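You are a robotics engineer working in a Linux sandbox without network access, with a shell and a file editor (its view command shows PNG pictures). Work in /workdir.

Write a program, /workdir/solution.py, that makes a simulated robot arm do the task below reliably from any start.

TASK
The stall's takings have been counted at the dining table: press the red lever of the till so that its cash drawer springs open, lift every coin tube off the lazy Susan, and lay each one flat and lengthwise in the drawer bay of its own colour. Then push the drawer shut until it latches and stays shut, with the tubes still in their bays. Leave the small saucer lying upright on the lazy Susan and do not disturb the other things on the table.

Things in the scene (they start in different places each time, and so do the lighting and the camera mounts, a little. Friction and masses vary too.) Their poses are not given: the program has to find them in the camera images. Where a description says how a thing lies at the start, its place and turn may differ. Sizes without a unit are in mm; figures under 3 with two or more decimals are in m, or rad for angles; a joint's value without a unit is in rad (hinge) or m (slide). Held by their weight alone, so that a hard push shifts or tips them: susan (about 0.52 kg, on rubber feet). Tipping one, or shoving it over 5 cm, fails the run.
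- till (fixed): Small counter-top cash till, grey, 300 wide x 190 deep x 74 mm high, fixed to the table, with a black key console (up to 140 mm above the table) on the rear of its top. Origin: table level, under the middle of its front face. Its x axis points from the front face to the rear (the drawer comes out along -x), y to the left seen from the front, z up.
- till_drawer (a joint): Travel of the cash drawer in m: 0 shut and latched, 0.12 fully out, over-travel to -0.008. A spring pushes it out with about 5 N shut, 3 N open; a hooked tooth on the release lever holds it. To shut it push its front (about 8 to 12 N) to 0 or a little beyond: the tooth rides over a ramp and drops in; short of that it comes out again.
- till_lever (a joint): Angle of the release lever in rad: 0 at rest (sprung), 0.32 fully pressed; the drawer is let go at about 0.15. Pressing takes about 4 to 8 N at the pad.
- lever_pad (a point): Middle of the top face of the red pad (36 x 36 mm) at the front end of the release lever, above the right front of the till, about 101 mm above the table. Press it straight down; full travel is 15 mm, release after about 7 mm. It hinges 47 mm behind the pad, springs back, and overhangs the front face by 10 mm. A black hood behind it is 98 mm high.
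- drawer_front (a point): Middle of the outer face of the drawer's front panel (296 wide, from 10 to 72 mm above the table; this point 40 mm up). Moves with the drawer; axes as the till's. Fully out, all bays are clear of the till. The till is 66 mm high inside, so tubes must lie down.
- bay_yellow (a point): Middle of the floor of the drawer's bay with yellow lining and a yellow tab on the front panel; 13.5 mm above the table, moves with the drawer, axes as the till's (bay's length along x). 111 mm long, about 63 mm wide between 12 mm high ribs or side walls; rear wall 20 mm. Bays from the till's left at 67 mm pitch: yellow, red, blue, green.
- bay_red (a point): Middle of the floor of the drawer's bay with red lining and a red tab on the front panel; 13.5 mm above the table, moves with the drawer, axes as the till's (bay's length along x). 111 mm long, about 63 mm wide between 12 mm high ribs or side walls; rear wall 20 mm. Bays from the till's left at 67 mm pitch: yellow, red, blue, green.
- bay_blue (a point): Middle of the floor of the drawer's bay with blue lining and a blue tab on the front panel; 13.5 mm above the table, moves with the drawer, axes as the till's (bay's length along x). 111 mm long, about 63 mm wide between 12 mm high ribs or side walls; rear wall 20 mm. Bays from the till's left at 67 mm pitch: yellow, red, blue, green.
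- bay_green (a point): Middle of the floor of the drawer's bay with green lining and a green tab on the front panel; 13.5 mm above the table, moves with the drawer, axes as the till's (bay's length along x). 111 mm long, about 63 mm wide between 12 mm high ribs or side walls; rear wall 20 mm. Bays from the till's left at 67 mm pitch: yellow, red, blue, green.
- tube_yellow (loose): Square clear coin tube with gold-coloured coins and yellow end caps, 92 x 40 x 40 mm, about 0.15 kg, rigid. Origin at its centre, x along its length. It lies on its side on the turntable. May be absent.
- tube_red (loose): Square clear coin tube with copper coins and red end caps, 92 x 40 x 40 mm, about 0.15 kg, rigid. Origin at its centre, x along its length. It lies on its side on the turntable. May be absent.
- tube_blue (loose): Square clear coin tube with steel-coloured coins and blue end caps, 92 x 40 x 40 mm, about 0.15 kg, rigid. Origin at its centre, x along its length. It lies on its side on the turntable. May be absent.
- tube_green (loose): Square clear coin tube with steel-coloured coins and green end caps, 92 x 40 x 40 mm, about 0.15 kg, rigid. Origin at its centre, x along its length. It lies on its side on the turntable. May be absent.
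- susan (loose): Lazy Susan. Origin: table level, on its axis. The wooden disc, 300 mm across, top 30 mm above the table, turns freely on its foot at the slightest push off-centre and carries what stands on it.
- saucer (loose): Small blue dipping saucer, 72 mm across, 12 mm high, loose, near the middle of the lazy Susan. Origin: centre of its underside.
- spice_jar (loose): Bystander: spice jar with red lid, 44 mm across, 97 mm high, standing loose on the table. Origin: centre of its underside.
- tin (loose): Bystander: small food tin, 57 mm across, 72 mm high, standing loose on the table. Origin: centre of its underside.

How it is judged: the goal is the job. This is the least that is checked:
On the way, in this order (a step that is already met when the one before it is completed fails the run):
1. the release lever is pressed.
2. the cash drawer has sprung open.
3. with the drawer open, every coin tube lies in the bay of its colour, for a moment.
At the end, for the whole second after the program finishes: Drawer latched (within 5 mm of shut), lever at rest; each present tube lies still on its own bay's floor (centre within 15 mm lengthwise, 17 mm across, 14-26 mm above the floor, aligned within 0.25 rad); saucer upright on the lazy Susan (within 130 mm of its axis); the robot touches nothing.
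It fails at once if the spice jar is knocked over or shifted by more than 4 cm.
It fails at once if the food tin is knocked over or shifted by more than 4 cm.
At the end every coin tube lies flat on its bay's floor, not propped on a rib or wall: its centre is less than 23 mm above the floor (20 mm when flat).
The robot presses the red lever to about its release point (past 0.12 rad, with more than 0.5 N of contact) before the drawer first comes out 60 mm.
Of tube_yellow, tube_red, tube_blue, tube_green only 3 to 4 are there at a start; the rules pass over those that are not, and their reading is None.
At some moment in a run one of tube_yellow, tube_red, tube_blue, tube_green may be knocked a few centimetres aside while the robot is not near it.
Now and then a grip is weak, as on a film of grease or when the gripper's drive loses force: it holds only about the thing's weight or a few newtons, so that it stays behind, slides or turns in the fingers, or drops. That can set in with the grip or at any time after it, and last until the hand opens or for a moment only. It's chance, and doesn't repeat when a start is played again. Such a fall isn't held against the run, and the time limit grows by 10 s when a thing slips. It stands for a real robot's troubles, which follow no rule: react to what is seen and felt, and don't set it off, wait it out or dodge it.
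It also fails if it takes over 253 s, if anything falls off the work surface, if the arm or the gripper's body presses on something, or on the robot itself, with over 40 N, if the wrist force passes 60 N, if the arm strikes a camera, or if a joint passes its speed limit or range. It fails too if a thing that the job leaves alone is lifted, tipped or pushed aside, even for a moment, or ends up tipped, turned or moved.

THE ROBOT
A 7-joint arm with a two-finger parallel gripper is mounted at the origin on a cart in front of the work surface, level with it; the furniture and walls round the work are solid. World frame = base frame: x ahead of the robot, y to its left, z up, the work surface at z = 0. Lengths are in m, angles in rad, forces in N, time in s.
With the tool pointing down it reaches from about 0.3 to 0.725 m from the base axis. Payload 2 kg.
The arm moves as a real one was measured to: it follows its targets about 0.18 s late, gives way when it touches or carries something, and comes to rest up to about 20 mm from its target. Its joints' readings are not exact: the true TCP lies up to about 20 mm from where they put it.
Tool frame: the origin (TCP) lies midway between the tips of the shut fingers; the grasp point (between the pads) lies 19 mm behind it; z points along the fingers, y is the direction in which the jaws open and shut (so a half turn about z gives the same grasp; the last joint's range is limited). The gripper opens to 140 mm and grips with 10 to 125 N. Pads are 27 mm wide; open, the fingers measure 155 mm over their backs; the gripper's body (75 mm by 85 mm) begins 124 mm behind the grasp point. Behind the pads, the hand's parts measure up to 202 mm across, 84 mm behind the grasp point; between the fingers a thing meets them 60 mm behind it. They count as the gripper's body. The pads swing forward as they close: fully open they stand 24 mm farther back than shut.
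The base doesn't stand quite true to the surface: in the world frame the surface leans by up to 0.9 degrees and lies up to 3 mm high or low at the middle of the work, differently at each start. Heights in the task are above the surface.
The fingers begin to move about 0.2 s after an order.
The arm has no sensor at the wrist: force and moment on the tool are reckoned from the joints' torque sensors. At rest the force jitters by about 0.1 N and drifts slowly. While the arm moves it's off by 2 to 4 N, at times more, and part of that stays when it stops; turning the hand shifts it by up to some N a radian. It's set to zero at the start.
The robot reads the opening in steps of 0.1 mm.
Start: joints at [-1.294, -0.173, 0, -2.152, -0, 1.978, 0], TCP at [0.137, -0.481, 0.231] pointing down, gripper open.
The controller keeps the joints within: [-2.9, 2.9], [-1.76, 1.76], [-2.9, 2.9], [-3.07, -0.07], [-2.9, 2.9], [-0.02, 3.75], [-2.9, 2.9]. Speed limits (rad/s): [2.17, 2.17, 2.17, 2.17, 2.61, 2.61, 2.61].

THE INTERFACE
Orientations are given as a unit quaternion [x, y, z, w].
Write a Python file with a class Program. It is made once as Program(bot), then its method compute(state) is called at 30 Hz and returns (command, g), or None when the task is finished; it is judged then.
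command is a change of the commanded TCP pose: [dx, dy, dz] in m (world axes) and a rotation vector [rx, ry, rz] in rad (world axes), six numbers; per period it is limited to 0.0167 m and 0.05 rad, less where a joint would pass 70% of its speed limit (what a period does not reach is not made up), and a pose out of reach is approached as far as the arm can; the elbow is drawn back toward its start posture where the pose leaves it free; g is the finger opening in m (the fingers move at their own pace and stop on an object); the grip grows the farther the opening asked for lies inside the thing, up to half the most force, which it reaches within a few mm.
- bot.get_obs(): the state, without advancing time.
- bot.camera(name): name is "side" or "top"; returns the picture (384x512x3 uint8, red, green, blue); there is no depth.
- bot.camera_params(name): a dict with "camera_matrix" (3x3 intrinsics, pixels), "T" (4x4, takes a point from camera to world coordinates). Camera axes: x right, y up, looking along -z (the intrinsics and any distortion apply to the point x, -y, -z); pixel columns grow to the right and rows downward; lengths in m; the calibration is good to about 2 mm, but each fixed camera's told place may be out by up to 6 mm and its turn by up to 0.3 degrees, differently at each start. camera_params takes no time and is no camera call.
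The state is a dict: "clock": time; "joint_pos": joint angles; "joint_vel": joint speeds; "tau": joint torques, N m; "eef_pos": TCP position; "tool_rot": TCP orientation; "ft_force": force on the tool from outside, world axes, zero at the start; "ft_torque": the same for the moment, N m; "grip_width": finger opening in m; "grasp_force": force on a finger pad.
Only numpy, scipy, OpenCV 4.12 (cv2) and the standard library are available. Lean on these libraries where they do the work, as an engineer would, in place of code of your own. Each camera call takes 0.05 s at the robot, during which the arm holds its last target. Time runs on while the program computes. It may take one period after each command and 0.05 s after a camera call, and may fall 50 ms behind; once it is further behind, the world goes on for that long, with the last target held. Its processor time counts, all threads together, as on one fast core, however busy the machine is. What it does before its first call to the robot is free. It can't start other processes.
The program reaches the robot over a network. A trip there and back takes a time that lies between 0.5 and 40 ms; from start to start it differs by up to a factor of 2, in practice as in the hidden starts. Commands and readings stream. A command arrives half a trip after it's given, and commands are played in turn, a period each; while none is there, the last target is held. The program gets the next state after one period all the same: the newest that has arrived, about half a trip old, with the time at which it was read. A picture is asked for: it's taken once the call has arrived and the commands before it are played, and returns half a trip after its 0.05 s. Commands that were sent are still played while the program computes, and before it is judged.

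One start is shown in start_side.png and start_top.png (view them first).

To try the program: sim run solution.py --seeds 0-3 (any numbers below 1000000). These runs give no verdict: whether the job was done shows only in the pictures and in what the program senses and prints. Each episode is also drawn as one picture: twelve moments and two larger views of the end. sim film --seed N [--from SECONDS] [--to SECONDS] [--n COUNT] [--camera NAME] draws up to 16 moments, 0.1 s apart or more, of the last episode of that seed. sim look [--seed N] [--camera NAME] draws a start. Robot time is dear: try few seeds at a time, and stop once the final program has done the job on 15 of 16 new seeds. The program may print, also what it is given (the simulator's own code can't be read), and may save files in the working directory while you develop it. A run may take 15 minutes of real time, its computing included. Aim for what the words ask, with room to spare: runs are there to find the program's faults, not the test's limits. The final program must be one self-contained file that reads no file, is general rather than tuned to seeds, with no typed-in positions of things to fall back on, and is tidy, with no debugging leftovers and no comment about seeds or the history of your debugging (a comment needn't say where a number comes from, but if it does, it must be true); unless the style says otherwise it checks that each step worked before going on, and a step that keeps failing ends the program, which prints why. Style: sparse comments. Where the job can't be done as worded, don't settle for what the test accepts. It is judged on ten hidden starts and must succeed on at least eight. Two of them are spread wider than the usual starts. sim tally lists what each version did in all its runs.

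View /workdir/start_side.png

View /workdir/start_top.png

```bash
cd /workdir; ls -la; sim --help; sim run --help; sim look --help; sim film --help; nproc; python3 -c "import cv2,scipy,numpy;print(cv2.__version__,scipy.__version__,numpy.__version__)"
```

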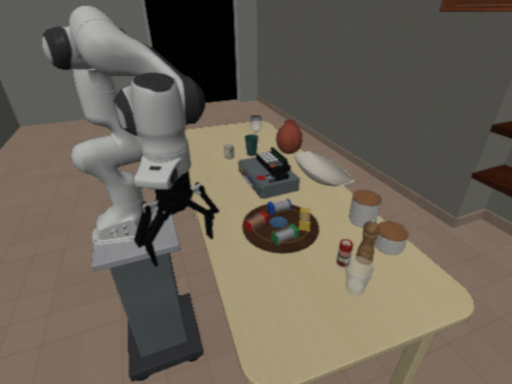

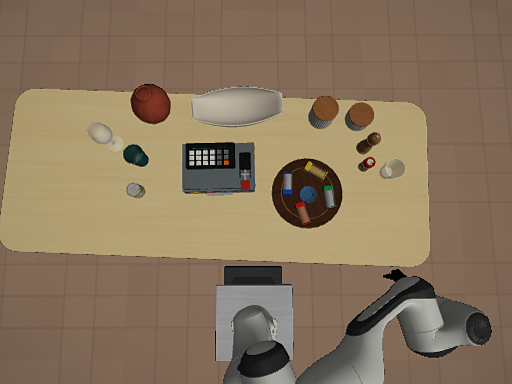

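```text
total 440
drwxr-xr-x  3 agent agent   4096 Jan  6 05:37 .
drwxr-xr-x 23 root  root    4096 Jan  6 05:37 ..
drwxr-xr-x  2 agent agent   4096 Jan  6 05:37 pics
-rw-r--r--  1 agent agent 226445 Jan  1  1970 start_side.png
-rw-r--r--  1 agent agent 205613 Jan  1  1970 start_top.png
usage: sim [-h] {run,look,film,tally} ...

positional arguments:
  {run,look,film,tally}

options:
  -h, --help            show this help message and exit
usage: sim run [-h] [--seeds SEEDS] [--film] program

positional arguments:
  program

options:
  -h, --help     show this help message and exit
  --seeds SEEDS
  --film
usage: sim look [-h] [--seed SEED] [--camera CAMERA]

options:
  -h, --help       show this help message and exit
  --seed SEED
  --camera CAMERA
usage: sim film [-h] [--seed SEED] [--from START] [--to STOP] [--n N]
                [--camera CAMERA]

options:
  -h, --help       show this help message and exit
  --seed SEED
  --from START
  --to STOP
  --n N
  --camera CAMERA
4
4.12.0 1.16.1 2.3.5
```

```bash
cd /workdir; for s in 0 1 2 3; do sim look --seed $s; done; ls -la pics; sim tally
```

```bash
cd /workdir; python3 -c "
import cv2
a=cv2.imread('start_top.png');print(a.shape)
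cv2.imwrite('z1.png',cv2.resize(a[120:250,160:370],None,fx=6,fy=6,interpolation=cv2.INTER_CUBIC))
a=cv2.imread('start_side.png')
cv2.imwrite('z2.png',cv2.resize(a[130:270,190:370],None,fx=6,fy=6,interpolation=cv2.INTER_CUBIC))
"
```

```text
picture: /workdir/pics/look_1.png
picture: /workdir/pics/look_2.png
picture: /workdir/pics/look_3.png
picture: /workdir/pics/look_4.png
total 928
drwxr-xr-x 2 agent agent   4096 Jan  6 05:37 .
drwxr-xr-x 3 agent agent   4096 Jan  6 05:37 ..
-rw-r--r-- 1 agent agent 231452 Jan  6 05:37 look_1.png
-rw-r--r-- 1 agent agent 233190 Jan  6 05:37 look_2.png
-rw-r--r-- 1 agent agent 233943 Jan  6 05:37 look_3.png
-rw-r--r-- 1 agent agent 234133 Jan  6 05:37 look_4.png
no runs yet
```

```text
(384, 512, 3)
```

View /workdir/z1.png

View /workdir/z2.png

View /workdir/pics/look_1.png

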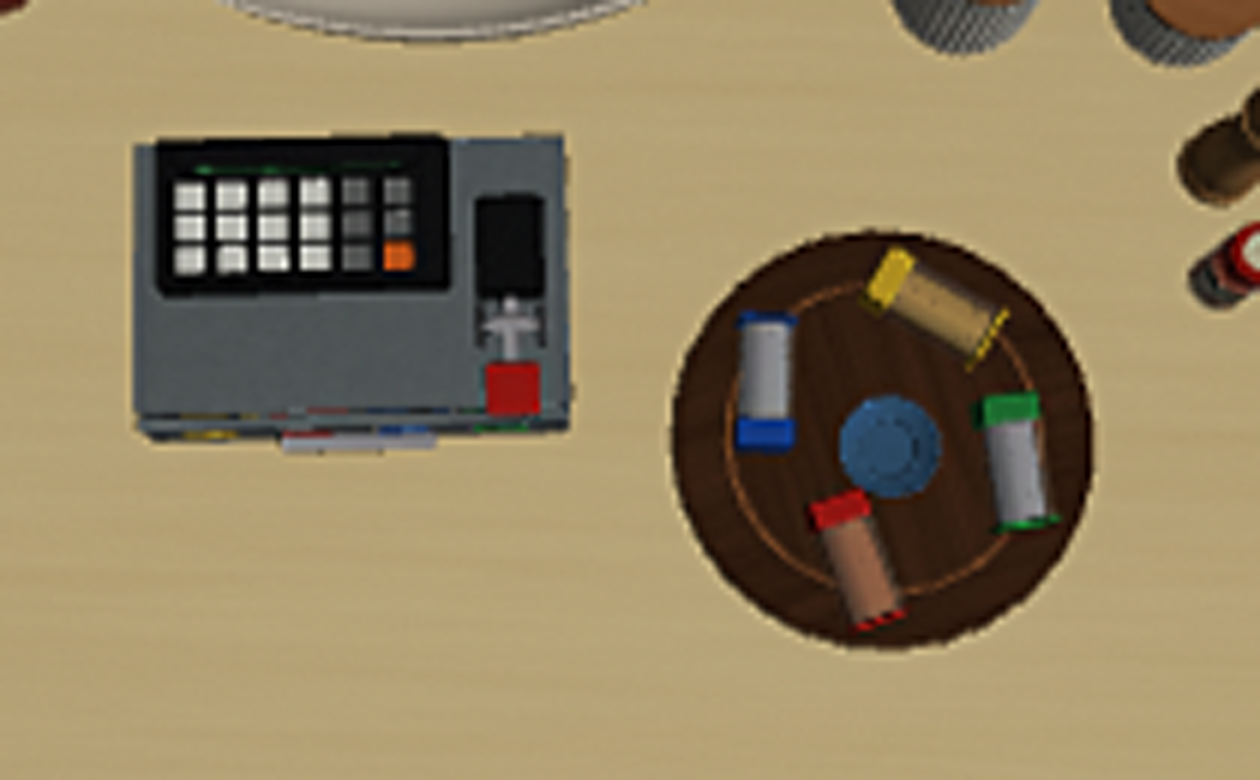

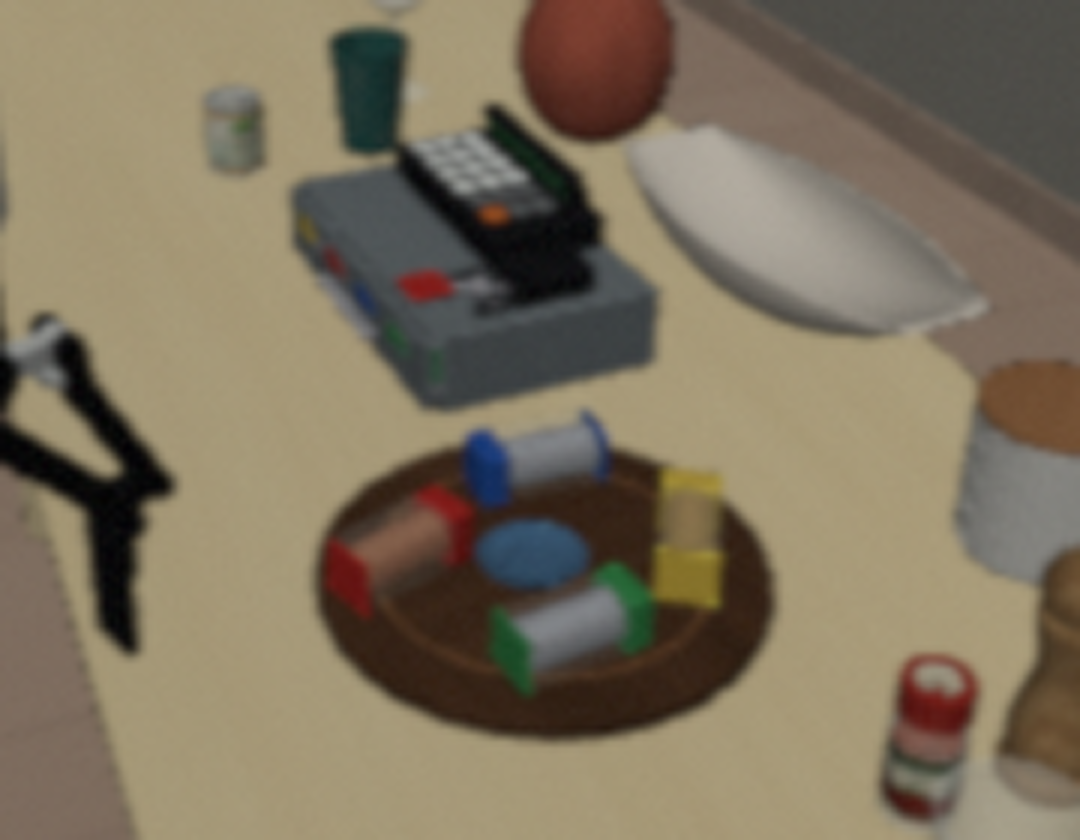

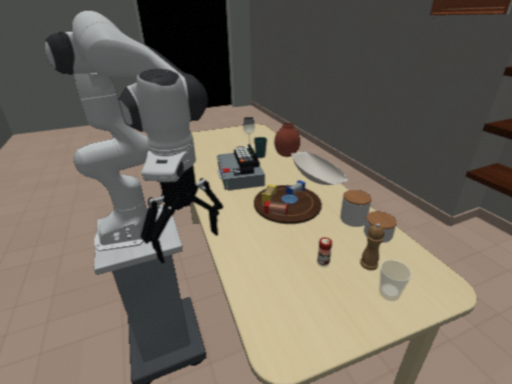

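```bash
cd /workdir; for s in $(seq 0 15); do sim look --seed $s --camera top; done >/dev/null; ls pics; python3 -c "
import cv2,numpy as np
ims=[cv2.imread(f'pics/look_{i}.png') for i in range(5,21)]
print(ims[0].shape)
ims=[i[60:290,40:470] for i in ims]
cv2.imwrite('z1.png',np.vstack([np.hstack(ims[i*4:i*4+4]) for i in range(4)]))"
```

View /workdir/z1.png

```text
look_1.png
look_10.png
look_11.png
look_12.png
look_13.png
look_14.png
look_15.png
look_16.png
look_17.png
look_18.png
look_19.png
look_2.png
look_20.png
look_3.png
look_4.png
look_5.png
look_6.png
look_7.png
look_8.png
look_9.png
(384, 512, 3)
```

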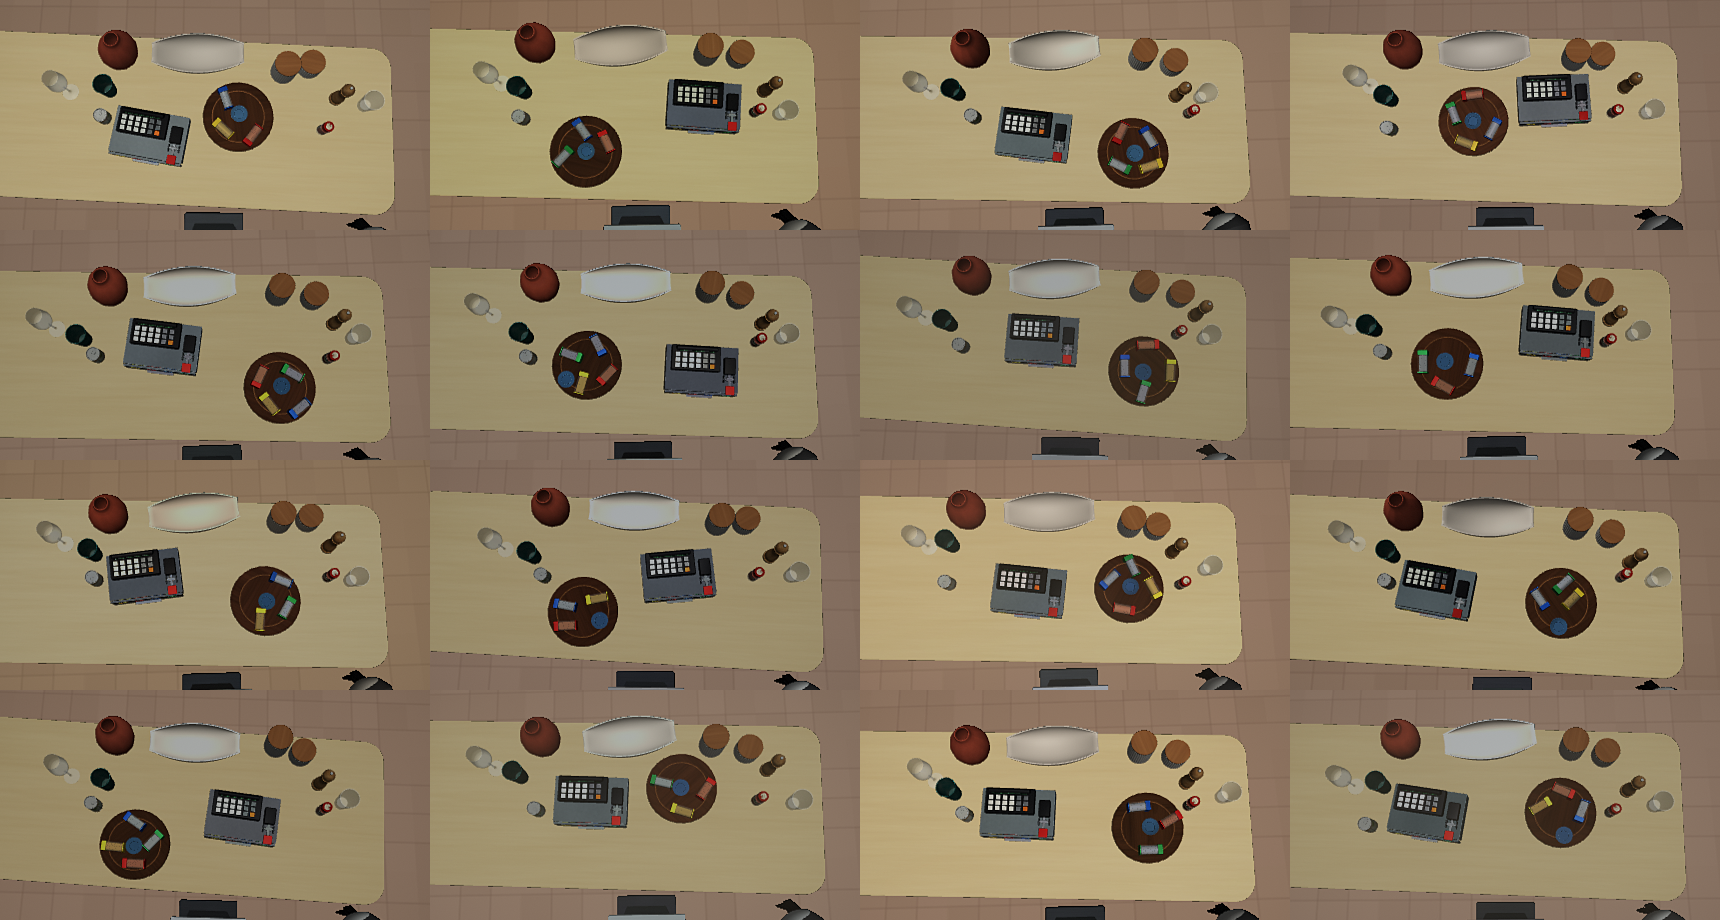

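```bash
cd /workdir; mkdir -p d; cat > probe0.py <<'E'
import numpy as np, pickle, time
class Program:
    def __init__(s,bot): s.b=bot
    def compute(s,st):
        b=s.b
        d=dict(st=st,P={n:b.camera_params(n) for n in('top','side')},im={n:[b.camera(n) for _ in range(3)] for n in('top','side')})
        fn='/workdir/d/s_%d.pkl'%(time.time()*1000)
        pickle.dump(d,open(fn,'wb'))
        print(fn); np.set_printoptions(precision=4,suppress=True); print(st); print(d['P'])
        return None
E
time sim run probe0.py --seeds 0-1; ls d
```

```text
seed 0: ran (1.66 s)
  peaks (forces smoothed over 0.04 s; joint_speed as a share of its limit): {'wrist_N': 0.05, 'joint_speed': 0.0}
  printed:
    /workdir/d/s_1799213922000.pkl
    {'clock': 0.0, 'joint_pos': array([-1.294 , -0.1676,  0.    , -2.1511, -0.    ,  1.9785,  0.    ]), 'joint_vel': array([-0.0035, -0.0017, -0.0026, -0.0006,  0.0013,  0.0057,  0.001 ]), 'tau': array([ -0.0594, -26.266 ,  -0.2644,  24.3113,   0.6536,   2.6544,
            -0.0272]), 'eef_pos': array([ 0.1366, -0.4807,  0.2286]), 'tool_rot': array([ 0.7979, -0.6028, -0.002 , -0.0015]), 'ft_force': array([0., 0., 0.]), 'ft_torque': array([-0.0014, -0.0009, -0.0021]), 'grasp_force': 0.0, 'grip_width': 0.139932}
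    {'top': {'camera_matrix': array([[328.123 ,   0.    , 249.6225],
           [  0.    , 328.123 , 196.2961],
           [  0.    ,   0.    ,   1.    ]]), 'T': array([[ 0.0026,  0.9901, -0.1403,  0.3507],
           [-1.    ,  0.0017, -0.0066,  0.0178],
           [-0.0063,  0.1404,  0.9901,  1.3917],
           [ 0.    ,  0.    ,  0.    ,  1.    ]])}, 'side': {'camera_matrix': array([[296.5955,   0.    , 256.0604],
           [  0.    , 296.5955, 184.5208],
           [  0.    ,   0.    ,   1.    ]]), 'T': array([[ 0.9208,  0.2083, -0.3297,  0.0855],
           [-0.3892,  0.4375, -0.8106, -1.0617],
           [-0.0246,  0.8748,  0.4839,  0.7245],
           [ 0.    ,  0.    ,  0.    ,  1.    ]])}}
seed 1: ran (1.65 s)
  peaks (forces smoothed over 0.04 s; joint_speed as a share of its limit): {'wrist_N': 0.06, 'joint_speed': 0.0}
  printed:
    /workdir/d/s_1799213921189.pkl
    {'clock': 0.0, 'joint_pos': array([-1.294 , -0.1676, -0.    , -2.1511,  0.    ,  1.9785, -0.    ]), 'joint_vel': array([-0.0029,  0.0005,  0.0042,  0.003 ,  0.0024,  0.0035,  0.0015]), 'tau': array([  0.3185, -26.4157,   0.1753,  24.2852,   0.6714,   2.6422,
            -0.0287]), 'eef_pos': array([ 0.1366, -0.4807,  0.2286]), 'tool_rot': array([ 0.7979, -0.6028, -0.002 , -0.0015]), 'ft_force': array([0., 0., 0.]), 'ft_torque': array([ 0.0021, -0.0047,  0.0014]), 'grasp_force': 0.0, 'grip_width': 0.139932}
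    {'top': {'camera_matrix': array([[328.123 ,   0.    , 249.6225],
           [  0.    , 328.123 , 196.2961],
           [  0.    ,   0.    ,   1.    ]]), 'T': array([[-0.0191,  0.9944, -0.1038,  0.3673],
           [-0.9998, -0.0185,  0.0075,  0.0198],
           [ 0.0055,  0.104 ,  0.9946,  1.3863],
           [ 0.    ,  0.    ,  0.    ,  1.    ]])}, 'side': {'camera_matrix': array([[296.5955,   0.    , 256.0604],
           [  0.    , 296.5955, 184.5208],
           [  0.    ,   0.    ,   1.    ]]), 'T': array([[ 0.9265,  0.2135, -0.31  ,  0.1123],
           [-0.3758,  0.4793, -0.7931, -1.05  ],
           [-0.0208,  0.8513,  0.5243,  0.7597],
           [ 0.    ,  0.    ,  0.    ,  1.    ]])}}
2 run
s_1799213921189.pkl
s_1799213922000.pkl

real	0m6.104s
user	0m0.033s
sys	0m0.011s
```

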